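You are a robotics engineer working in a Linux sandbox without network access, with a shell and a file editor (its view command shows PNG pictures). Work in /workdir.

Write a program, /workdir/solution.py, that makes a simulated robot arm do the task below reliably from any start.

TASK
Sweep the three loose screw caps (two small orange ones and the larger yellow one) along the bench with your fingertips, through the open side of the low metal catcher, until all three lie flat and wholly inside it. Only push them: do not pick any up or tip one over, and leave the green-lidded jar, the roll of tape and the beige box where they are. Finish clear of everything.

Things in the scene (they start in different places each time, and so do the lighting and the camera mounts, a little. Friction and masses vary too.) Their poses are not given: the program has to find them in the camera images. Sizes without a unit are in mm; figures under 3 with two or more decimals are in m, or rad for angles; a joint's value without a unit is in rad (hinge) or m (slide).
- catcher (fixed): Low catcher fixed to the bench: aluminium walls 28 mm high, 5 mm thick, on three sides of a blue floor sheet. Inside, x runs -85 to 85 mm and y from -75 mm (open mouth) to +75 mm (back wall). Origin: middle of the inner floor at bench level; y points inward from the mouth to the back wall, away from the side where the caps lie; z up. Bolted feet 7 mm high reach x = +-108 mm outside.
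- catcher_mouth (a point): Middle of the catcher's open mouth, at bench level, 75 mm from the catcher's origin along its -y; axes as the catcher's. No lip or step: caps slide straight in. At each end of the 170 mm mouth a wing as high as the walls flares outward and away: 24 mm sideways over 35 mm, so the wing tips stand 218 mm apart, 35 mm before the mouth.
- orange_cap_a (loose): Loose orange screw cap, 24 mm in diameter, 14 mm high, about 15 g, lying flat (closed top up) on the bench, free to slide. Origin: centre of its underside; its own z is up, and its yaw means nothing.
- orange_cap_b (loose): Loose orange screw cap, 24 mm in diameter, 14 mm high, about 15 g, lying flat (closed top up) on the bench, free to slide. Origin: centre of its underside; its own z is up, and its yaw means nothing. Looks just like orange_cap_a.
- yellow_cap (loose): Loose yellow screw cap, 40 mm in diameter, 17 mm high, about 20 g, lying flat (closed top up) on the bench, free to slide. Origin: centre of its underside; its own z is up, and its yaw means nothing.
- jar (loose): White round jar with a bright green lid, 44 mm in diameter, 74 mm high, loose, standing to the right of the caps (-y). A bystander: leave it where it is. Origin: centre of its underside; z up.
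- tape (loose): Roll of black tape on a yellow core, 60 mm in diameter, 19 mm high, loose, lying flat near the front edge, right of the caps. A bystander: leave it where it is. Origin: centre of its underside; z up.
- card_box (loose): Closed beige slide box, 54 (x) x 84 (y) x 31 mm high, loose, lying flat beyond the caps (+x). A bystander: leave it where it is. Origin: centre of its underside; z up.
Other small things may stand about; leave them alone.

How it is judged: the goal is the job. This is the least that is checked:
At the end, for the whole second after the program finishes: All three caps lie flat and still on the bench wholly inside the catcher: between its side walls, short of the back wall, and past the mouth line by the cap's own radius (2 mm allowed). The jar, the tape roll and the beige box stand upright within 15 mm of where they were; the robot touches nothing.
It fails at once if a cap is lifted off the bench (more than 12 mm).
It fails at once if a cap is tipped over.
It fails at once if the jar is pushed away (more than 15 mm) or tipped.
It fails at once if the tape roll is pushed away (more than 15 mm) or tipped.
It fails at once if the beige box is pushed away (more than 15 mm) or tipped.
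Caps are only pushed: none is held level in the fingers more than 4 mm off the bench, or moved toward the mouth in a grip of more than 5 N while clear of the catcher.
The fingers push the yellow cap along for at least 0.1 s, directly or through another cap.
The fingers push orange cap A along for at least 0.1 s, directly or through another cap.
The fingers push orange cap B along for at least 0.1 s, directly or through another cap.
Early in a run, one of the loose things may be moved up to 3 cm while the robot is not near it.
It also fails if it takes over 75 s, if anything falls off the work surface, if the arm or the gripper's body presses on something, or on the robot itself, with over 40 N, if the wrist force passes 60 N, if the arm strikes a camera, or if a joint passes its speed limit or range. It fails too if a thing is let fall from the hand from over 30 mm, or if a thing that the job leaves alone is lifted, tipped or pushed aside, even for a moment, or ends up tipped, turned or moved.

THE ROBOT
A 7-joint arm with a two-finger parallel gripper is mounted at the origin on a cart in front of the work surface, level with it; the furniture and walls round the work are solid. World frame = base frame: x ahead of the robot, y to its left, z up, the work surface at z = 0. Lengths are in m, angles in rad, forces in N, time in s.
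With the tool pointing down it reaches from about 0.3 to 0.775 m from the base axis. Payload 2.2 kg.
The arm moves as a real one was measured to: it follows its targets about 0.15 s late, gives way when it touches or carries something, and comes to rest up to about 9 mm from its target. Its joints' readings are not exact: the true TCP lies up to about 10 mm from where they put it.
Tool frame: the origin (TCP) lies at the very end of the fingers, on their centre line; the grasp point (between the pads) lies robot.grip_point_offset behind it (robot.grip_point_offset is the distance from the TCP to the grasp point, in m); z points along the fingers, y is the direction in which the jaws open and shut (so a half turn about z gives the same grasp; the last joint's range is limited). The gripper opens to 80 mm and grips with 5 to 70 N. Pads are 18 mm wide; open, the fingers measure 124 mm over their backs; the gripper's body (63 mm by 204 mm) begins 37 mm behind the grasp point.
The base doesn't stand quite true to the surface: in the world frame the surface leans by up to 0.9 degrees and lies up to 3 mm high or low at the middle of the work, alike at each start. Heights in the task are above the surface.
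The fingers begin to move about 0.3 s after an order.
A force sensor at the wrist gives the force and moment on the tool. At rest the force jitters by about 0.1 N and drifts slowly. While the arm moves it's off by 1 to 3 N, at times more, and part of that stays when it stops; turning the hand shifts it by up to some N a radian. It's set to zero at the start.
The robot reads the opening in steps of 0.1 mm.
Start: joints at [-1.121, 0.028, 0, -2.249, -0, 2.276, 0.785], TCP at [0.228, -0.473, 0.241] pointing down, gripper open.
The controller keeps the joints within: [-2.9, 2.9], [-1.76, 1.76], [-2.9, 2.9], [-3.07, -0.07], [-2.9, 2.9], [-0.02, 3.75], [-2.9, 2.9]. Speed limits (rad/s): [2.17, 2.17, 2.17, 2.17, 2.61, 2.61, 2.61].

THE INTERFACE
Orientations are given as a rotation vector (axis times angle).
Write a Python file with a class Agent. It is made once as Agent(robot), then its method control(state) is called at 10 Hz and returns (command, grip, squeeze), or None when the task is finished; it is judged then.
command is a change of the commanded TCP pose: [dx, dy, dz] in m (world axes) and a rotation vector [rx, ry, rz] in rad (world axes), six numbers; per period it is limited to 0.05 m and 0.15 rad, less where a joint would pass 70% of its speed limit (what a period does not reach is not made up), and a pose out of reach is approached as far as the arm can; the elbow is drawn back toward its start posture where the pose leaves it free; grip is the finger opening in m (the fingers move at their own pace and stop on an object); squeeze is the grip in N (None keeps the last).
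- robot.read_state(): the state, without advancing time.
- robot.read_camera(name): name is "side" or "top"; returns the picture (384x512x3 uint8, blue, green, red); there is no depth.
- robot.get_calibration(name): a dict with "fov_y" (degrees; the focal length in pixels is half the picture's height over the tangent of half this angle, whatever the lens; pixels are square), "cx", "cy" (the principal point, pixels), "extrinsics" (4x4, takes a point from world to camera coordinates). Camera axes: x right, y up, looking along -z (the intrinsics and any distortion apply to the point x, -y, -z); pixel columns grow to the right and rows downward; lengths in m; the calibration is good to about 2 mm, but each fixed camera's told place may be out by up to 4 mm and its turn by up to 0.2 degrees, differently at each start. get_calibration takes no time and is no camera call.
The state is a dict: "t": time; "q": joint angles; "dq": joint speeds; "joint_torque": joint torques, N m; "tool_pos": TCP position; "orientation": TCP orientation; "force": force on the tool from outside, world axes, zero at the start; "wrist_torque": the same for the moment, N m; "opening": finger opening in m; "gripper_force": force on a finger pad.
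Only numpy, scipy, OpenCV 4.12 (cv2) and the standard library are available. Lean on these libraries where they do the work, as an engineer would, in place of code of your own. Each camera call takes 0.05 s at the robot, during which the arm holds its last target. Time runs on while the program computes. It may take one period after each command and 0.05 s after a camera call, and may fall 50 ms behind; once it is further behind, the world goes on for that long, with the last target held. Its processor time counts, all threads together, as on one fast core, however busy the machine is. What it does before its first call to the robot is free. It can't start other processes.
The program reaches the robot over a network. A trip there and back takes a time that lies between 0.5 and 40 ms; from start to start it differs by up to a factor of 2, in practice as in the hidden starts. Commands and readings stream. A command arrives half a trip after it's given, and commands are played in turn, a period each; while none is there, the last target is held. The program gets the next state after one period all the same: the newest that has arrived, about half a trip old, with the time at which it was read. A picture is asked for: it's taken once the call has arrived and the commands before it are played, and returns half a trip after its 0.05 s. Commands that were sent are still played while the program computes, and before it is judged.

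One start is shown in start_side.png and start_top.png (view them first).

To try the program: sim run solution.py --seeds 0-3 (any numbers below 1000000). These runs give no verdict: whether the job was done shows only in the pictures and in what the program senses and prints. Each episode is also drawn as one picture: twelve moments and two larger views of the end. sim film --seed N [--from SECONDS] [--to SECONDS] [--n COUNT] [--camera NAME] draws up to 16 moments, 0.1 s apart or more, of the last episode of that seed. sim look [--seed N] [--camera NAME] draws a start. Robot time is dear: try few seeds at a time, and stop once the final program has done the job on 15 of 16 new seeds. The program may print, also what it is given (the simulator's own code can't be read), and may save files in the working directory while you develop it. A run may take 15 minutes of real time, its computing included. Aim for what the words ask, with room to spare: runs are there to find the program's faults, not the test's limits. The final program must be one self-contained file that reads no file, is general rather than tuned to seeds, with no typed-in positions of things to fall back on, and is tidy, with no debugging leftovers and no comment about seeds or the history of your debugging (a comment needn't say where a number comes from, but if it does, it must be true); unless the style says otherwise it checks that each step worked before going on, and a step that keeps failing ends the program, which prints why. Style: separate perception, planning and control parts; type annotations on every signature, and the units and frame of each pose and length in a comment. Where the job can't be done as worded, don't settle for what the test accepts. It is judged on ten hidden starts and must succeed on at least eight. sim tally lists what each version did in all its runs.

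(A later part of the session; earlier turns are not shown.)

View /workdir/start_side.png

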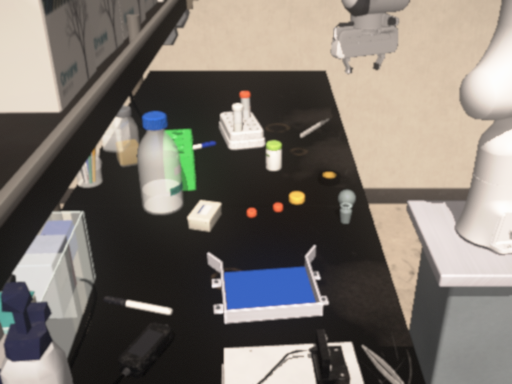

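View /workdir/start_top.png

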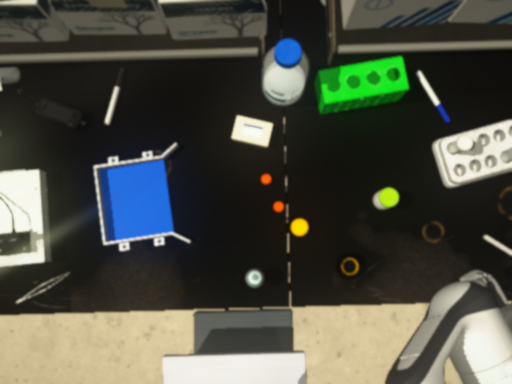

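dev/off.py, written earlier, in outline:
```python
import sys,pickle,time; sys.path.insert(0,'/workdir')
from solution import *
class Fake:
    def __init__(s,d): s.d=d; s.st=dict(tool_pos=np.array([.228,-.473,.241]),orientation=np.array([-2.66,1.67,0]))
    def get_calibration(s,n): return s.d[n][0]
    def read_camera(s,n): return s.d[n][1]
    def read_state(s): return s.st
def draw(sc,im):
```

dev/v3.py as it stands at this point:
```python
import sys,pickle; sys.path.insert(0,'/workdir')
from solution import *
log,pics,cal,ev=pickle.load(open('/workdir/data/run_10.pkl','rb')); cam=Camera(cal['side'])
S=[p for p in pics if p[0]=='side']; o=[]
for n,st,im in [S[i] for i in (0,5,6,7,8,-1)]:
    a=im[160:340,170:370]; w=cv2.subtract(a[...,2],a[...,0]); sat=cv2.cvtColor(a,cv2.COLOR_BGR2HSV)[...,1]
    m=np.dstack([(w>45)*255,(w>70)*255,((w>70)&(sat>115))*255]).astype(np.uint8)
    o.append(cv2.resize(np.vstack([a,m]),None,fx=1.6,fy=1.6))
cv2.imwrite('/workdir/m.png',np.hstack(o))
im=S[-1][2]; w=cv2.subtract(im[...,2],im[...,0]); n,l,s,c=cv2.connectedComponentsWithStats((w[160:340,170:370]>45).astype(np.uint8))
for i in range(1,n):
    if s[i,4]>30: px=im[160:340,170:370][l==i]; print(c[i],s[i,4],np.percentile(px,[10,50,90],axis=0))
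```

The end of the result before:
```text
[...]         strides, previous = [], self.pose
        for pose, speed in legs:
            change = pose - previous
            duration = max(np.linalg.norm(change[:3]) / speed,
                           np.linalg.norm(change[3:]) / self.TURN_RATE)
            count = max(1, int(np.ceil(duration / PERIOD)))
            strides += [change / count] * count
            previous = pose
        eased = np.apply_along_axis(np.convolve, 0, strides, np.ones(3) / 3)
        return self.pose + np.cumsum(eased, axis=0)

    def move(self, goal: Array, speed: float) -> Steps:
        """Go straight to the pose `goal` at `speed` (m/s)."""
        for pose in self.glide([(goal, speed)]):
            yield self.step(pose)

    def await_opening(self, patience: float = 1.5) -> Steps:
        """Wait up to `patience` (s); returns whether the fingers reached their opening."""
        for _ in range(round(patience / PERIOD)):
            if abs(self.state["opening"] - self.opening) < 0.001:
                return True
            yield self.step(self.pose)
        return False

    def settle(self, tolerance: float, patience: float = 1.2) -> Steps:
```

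```bash
cd /workdir; for s in $(seq 200 239); do sim look --seed $s --camera top; done | sed 's/picture: //' > data/looks.txt; cat > dev/glow.py <<'E'
from off import *
import glob
fs=open('/workdir/data/looks.txt').read().split()+[f'/workdir/pics/look_{i}.png' for i in range(1,13)]
ims=[cv2.imread(f) for f in fs]+[pickle.load(open('/workdir/data/start_15.pkl','rb'))['top'][1]]
cam=Camera(pickle.load(open('/workdir/data/start_1.pkl','rb'))['top'][0]); R=[]
for im in ims:
    V=im.max(2); bg=cv2.morphologyEx(V,cv2.MORPH_OPEN,np.ones((9,9),np.uint8)); b=cv2.subtract(im[...,0],im[...,2])
    fl=cv2.dilate((b>90).astype(np.uint8),np.ones((7,7),np.uint8))>0; roi=np.zeros_like(fl); roi[150:250,150:240]=1
    sides=[fit_rectangle(cam.on_plane(o,0))[1] for o in outlines(blue_pixels(im)) if len(o)>200]
    R.append((bg[150:250,215:340][bg[150:250,215:340]<120].max(),b[roi&~fl].max(),np.percentile(b[cv2.erode((b>55).astype(np.uint8),np.ones((7,7),np.uint8))>0],1),*((sides[0]-[.15,.17])*1e3),len(find_caps(cam,im,ORANGE)),len(find_caps(cam,im,YELLOW)),find_tape(cam,im) is not None,find_box(cam,im.min(2)>100,np.array([.48,-.08]),.3) is not None))
R=np.array(R,float); print(R.min(0),R.max(0),np.percentile(R,90,axis=0),sep='\n')
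o=np.argsort(-R[:,1])[:3].tolist()+np.argsort(-R[:,0])[:3].tolist()
cv2.imwrite('/workdir/m.png',np.vstack([np.hstack([ims[i] for i in o[k:k+3]]) for k in (0,3)]))
E
cd dev; python3 glow.py
```

View /workdir/m.png

```text
[104.      0.    105.     -3.873  -8.408   2.      1.      1.      1.   ]
[119.     32.    200.      5.612   2.172   3.      4.      1.      1.   ]
[118.8    21.8   192.      2.711  -0.704   2.      2.      1.      1.   ]
```

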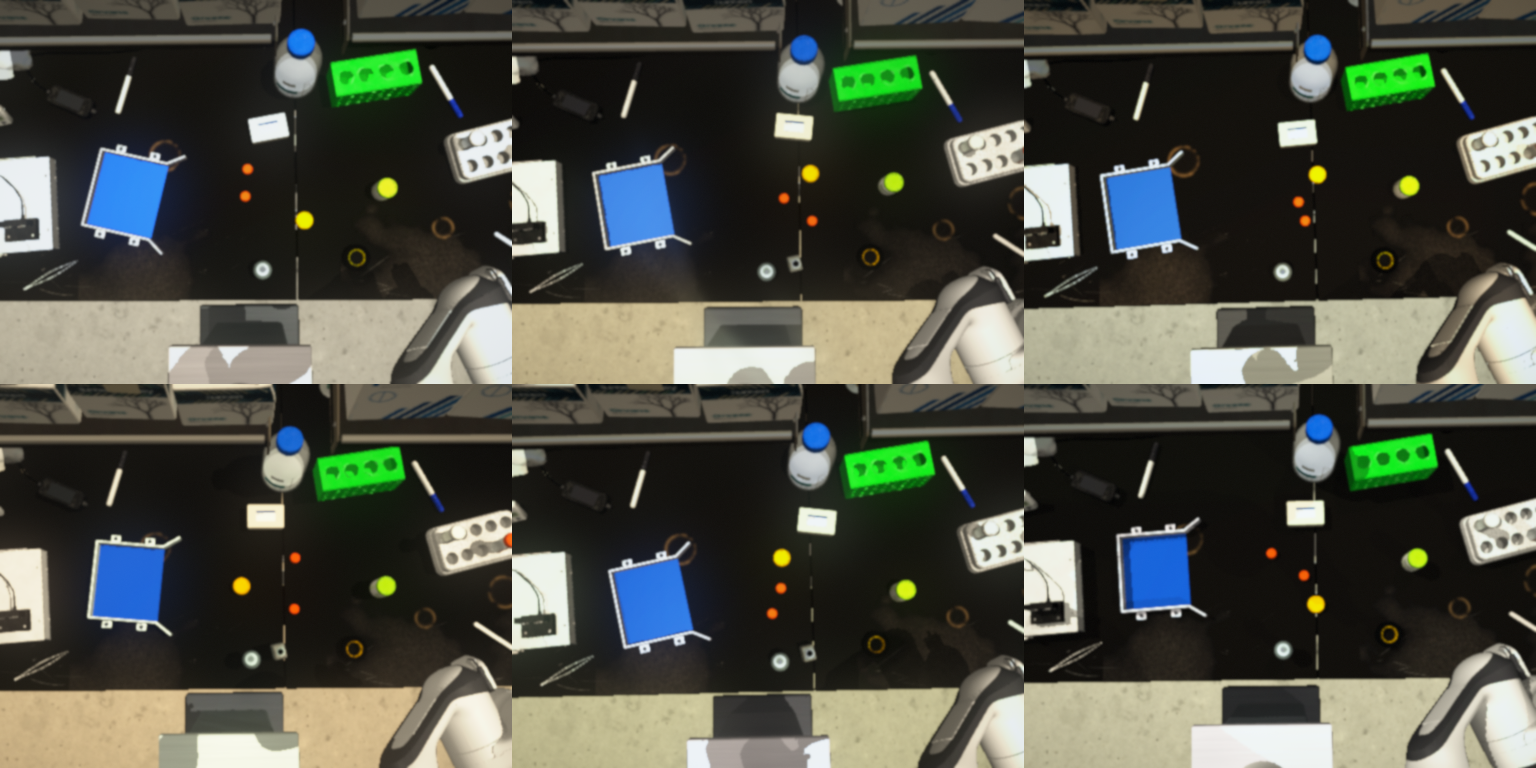

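```bash
cd /workdir; sim film --seed 300 --n 2 --camera top; python3 -c "
import cv2,glob,numpy as np
print([(f,cv2.imread(f).shape) for f in glob.glob('pics/part*')])
ims=[cv2.imread(glob.glob(f'pics/film_*_{s}.png')[0])[675:] for s in range(300,304)]
a=np.vstack([np.hstack(ims[:2]),np.hstack(ims[2:])]); b=cv2.imread('pics/look_34.png'); pad=np.zeros((384,a.shape[1],3),np.uint8); pad[:,:512]=b
cv2.imwrite('m.png',np.vstack([a,pad]))"
```

View /workdir/m.png

```text
picture: /workdir/pics/part_1_300.png
[('pics/part_0_13.png', (675, 1200, 3)), ('pics/part_1_300.png', (450, 1200, 3))]
```

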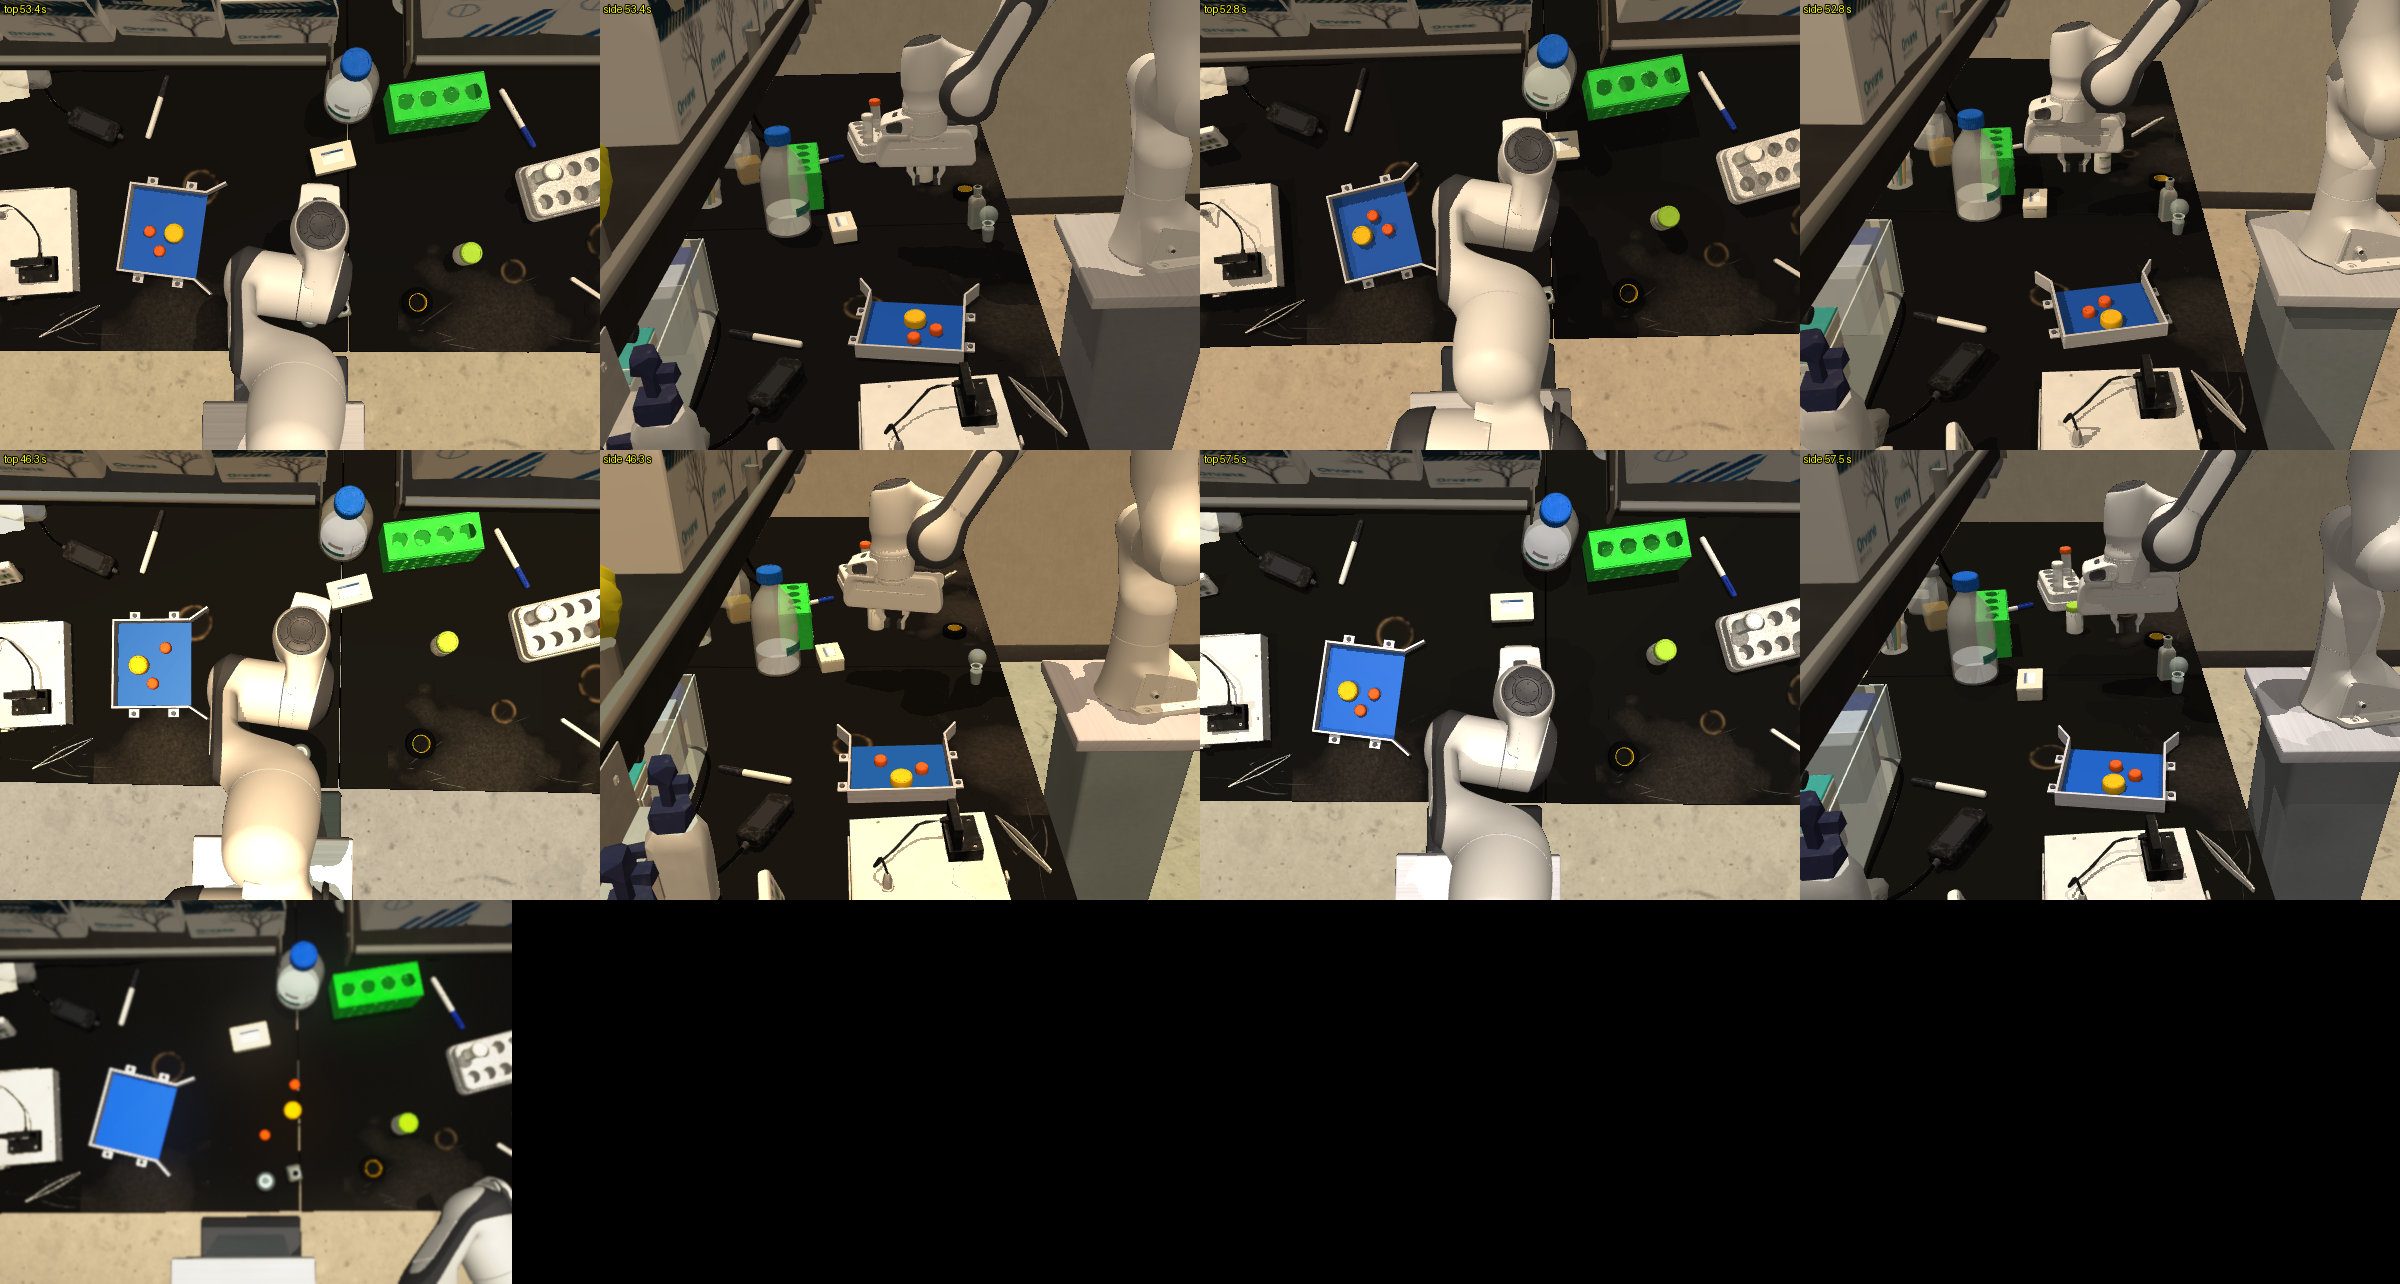

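```bash
cd /workdir; sim run solution.py --seeds 304-309
```

```text
seed 304: ran (59.93 s, 0.37 s of it while the program computed)
  peaks (forces smoothed over 0.04 s; joint_speed as a share of its limit): {'wrist_N': 11.31, 'joint_speed': 0.48}
  printed:
    Done: all three caps are seen inside the catcher.
seed 305: ran (58.83 s, 0.27 s of it while the program computed)
  peaks (forces smoothed over 0.04 s; joint_speed as a share of its limit): {'wrist_N': 11.86, 'joint_speed': 0.46}
  printed:
    Done: all three caps are seen inside the catcher.
seed 306: ran (55.96 s, 0.45 s of it while the program computed)
  peaks (forces smoothed over 0.04 s; joint_speed as a share of its limit): {'wrist_N': 13.19, 'joint_speed': 0.49}
  printed:
    Done: all three caps are seen inside the catcher.
seed 307: ran (49.25 s, 0.42 s of it while the program computed)
  peaks (forces smoothed over 0.04 s; joint_speed as a share of its limit): {'wrist_N': 13.13, 'joint_speed': 0.32}
  printed:
    Done: all three caps are seen inside the catcher.
seed 308: ran (57.33 s, 0.14 s of it while the program computed)
  peaks (forces smoothed over 0.04 s; joint_speed as a share of its limit): {'wrist_N': 13.13, 'joint_speed': 0.38}
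  printed:
    Done: all three caps are seen inside the catcher.
seed 309: ran (54.01 s, 0.12 s of it while the program computed)
  peaks (forces smoothed over 0.04 s; joint_speed as a share of its limit): {'wrist_N': 12.36, 'joint_speed': 0.5}
  printed:
    Done: all three caps are seen inside the catcher.
seed 304 drawn, picture: /workdir/pics/film_37_304.png
seed 305 drawn, picture: /workdir/pics/film_37_305.png
seed 306 drawn, picture: /workdir/pics/film_37_306.png
seed 307 drawn, picture: /workdir/pics/film_37_307.png
seed 308 drawn, picture: /workdir/pics/film_37_308.png
seed 309 drawn, picture: /workdir/pics/film_37_309.png
6 run
```

```bash
cd /workdir; sim run solution.py --seeds 310-315
cat > dev/cmp.py <<'E'
import subprocess,cv2,numpy as np
T=[];D=[]
for s in range(300,316):
    r={}
    for cam in ('top','side'):
        f=subprocess.run(f'sim film --seed {s} --n 2 --camera {cam}',shell=True,capture_output=True,text=True).stdout.split()[-1]
        im=cv2.imread(f); r[cam]=(im[:,:600],im[:,600:])
    def ana(a,b):
        a,b=[cv2.cvtColor(x,cv2.COLOR_BGR2GRAY) for x in (a,b)]; return np.dstack([b,b,a])
    T.append(cv2.resize(np.hstack([r['top'][1][130:330,90:260],ana(*r['top'])[120:320,270:520]]),None,fx=1.15,fy=1.15))
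    D.append(cv2.resize(ana(*r['side'])[160:270,200:420],None,fx=483/220,fy=483/220,interpolation=cv2.INTER_CUBIC))
cv2.imwrite('/workdir/m.png',np.vstack([np.hstack(T[i:i+4]) for i in range(0,16,4)]))
cv2.imwrite('/workdir/m2.png',np.vstack([np.hstack(D[i:i+4]) for i in range(0,16,4)]))
E
python3 dev/cmp.py; sim tally
```

View /workdir/m.png

View /workdir/m2.png

```text
seed 310: ran (59.04 s, 0.41 s of it while the program computed)
  peaks (forces smoothed over 0.04 s; joint_speed as a share of its limit): {'wrist_N': 11.53, 'joint_speed': 0.4}
  printed:
    Done: all three caps are seen inside the catcher.
seed 311: ran (65.38 s, 0.7 s of it while the program computed)
  peaks (forces smoothed over 0.04 s; joint_speed as a share of its limit): {'wrist_N': 13.69, 'joint_speed': 0.51}
  printed:
    Done: all three caps are seen inside the catcher.
seed 312: ran (57.23 s, 0.52 s of it while the program computed)
  peaks (forces smoothed over 0.04 s; joint_speed as a share of its limit): {'wrist_N': 12.54, 'joint_speed': 0.38}
  printed:
    Done: all three caps are seen inside the catcher.
seed 313: ran (56.25 s, 0.68 s of it while the program computed)
  peaks (forces smoothed over 0.04 s; joint_speed as a share of its limit): {'wrist_N': 11.9, 'joint_speed': 0.39}
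  printed:
    Done: all three caps are seen inside the catcher.
seed 314: ran (55.53 s, 0.26 s of it while the program computed)
  peaks (forces smoothed over 0.04 s; joint_speed as a share of its limit): {'wrist_N': 13.01, 'joint_speed': 0.38}
  printed:
    Done: all three caps are seen inside the catcher.
seed 315: ran (55.85 s, 0.14 s of it while the program computed)
  peaks (forces smoothed over 0.04 s; joint_speed as a share of its limit): {'wrist_N': 14.14, 'joint_speed': 0.51}
  printed:
    Done: all three caps are seen inside the catcher.
seed 310 drawn, picture: /workdir/pics/film_43_310.png
seed 311 drawn, picture: /workdir/pics/film_43_311.png
seed 312 drawn, picture: /workdir/pics/film_43_312.png
seed 313 drawn, picture: /workdir/pics/film_43_313.png
seed 314 drawn, picture: /workdir/pics/film_43_314.png
seed 315 drawn, picture: /workdir/pics/film_43_315.png
6 run
version 1, dev/p0.py: 1 runs, on seeds 0; peak wrist force 0 N, highest fall 0 mm, largest shift of a thing to be left alone 0 mm
version 2, dev/p0.py: 15 runs, on seeds 1-15; peak wrist force 0 N, highest fall 0 mm, largest shift of a thing to be left alone 0 mm
version 3, dev/p1.py: 1 runs, on seeds 0; peak wrist force 12 N, highest fall 0 mm, largest shift of a thing to be left alone 0 mm
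version 4, dev/logged.py: 1 runs, on seeds 0; peak wrist force 18 N, highest fall 0 mm, largest shift of a thing to be left alone 0 mm
version 5, dev/logged.py: 2 runs, on seeds 5,13; peak wrist force 11 N, highest fall 0 mm, largest shift of a thing to be left alone 0 mm
version 6, dev/logged.py: 4 runs, on seeds 2,10-11,14; peak wrist force 13 N, highest fall 0 mm, largest shift of a thing to be left alone 0 mm
version 7, dev/fault.py: 1 runs, on seeds 6; peak wrist force 13 N, highest fall 0 mm, largest shift of a thing to be left alone 0 mm
version 8, dev/fault.py: 1 runs, on seeds 15; peak wrist force 11 N, highest fall 0 mm, largest shift of a thing to be left alone 0 mm
version 9, dev/fault.py: 1 runs, on seeds 15; peak wrist force 13 N, highest fall 0 mm, largest shift of a thing to be left alone 0 mm
version 10, solution.py as it stands: 16 runs, on seeds 300-315; peak wrist force 14 N, highest fall 0 mm, largest shift of a thing to be left alone 0 mm
```

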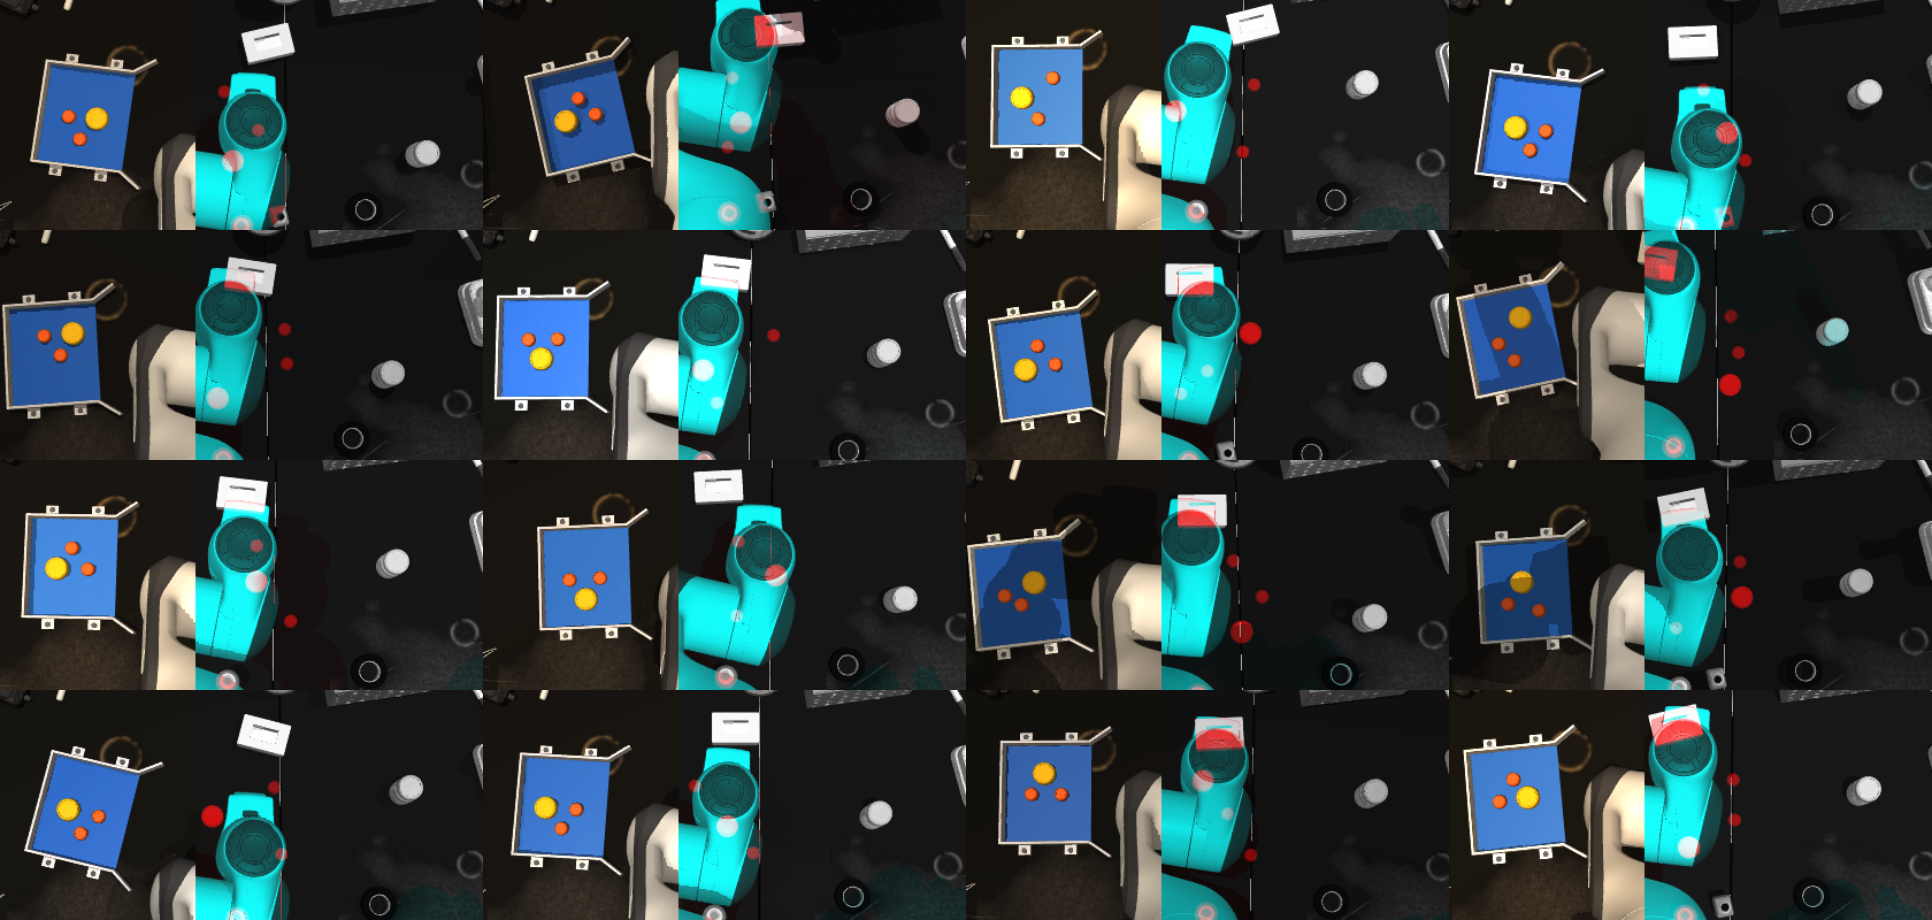

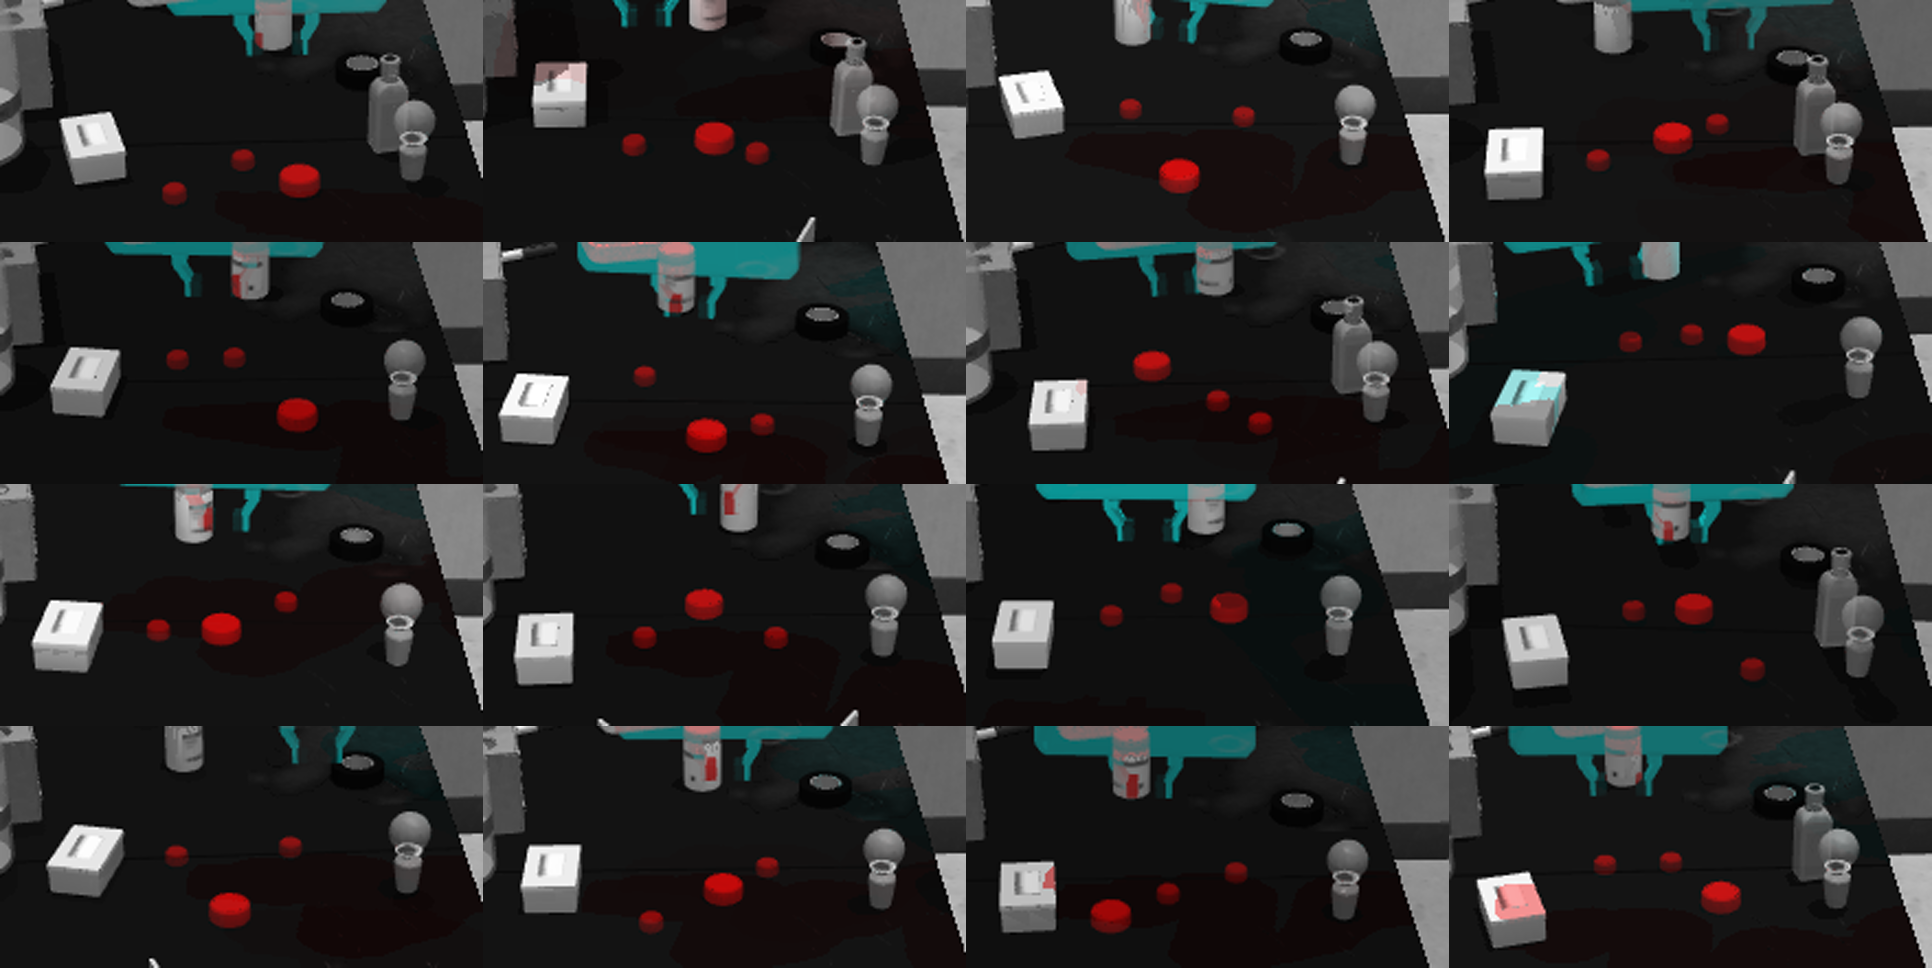

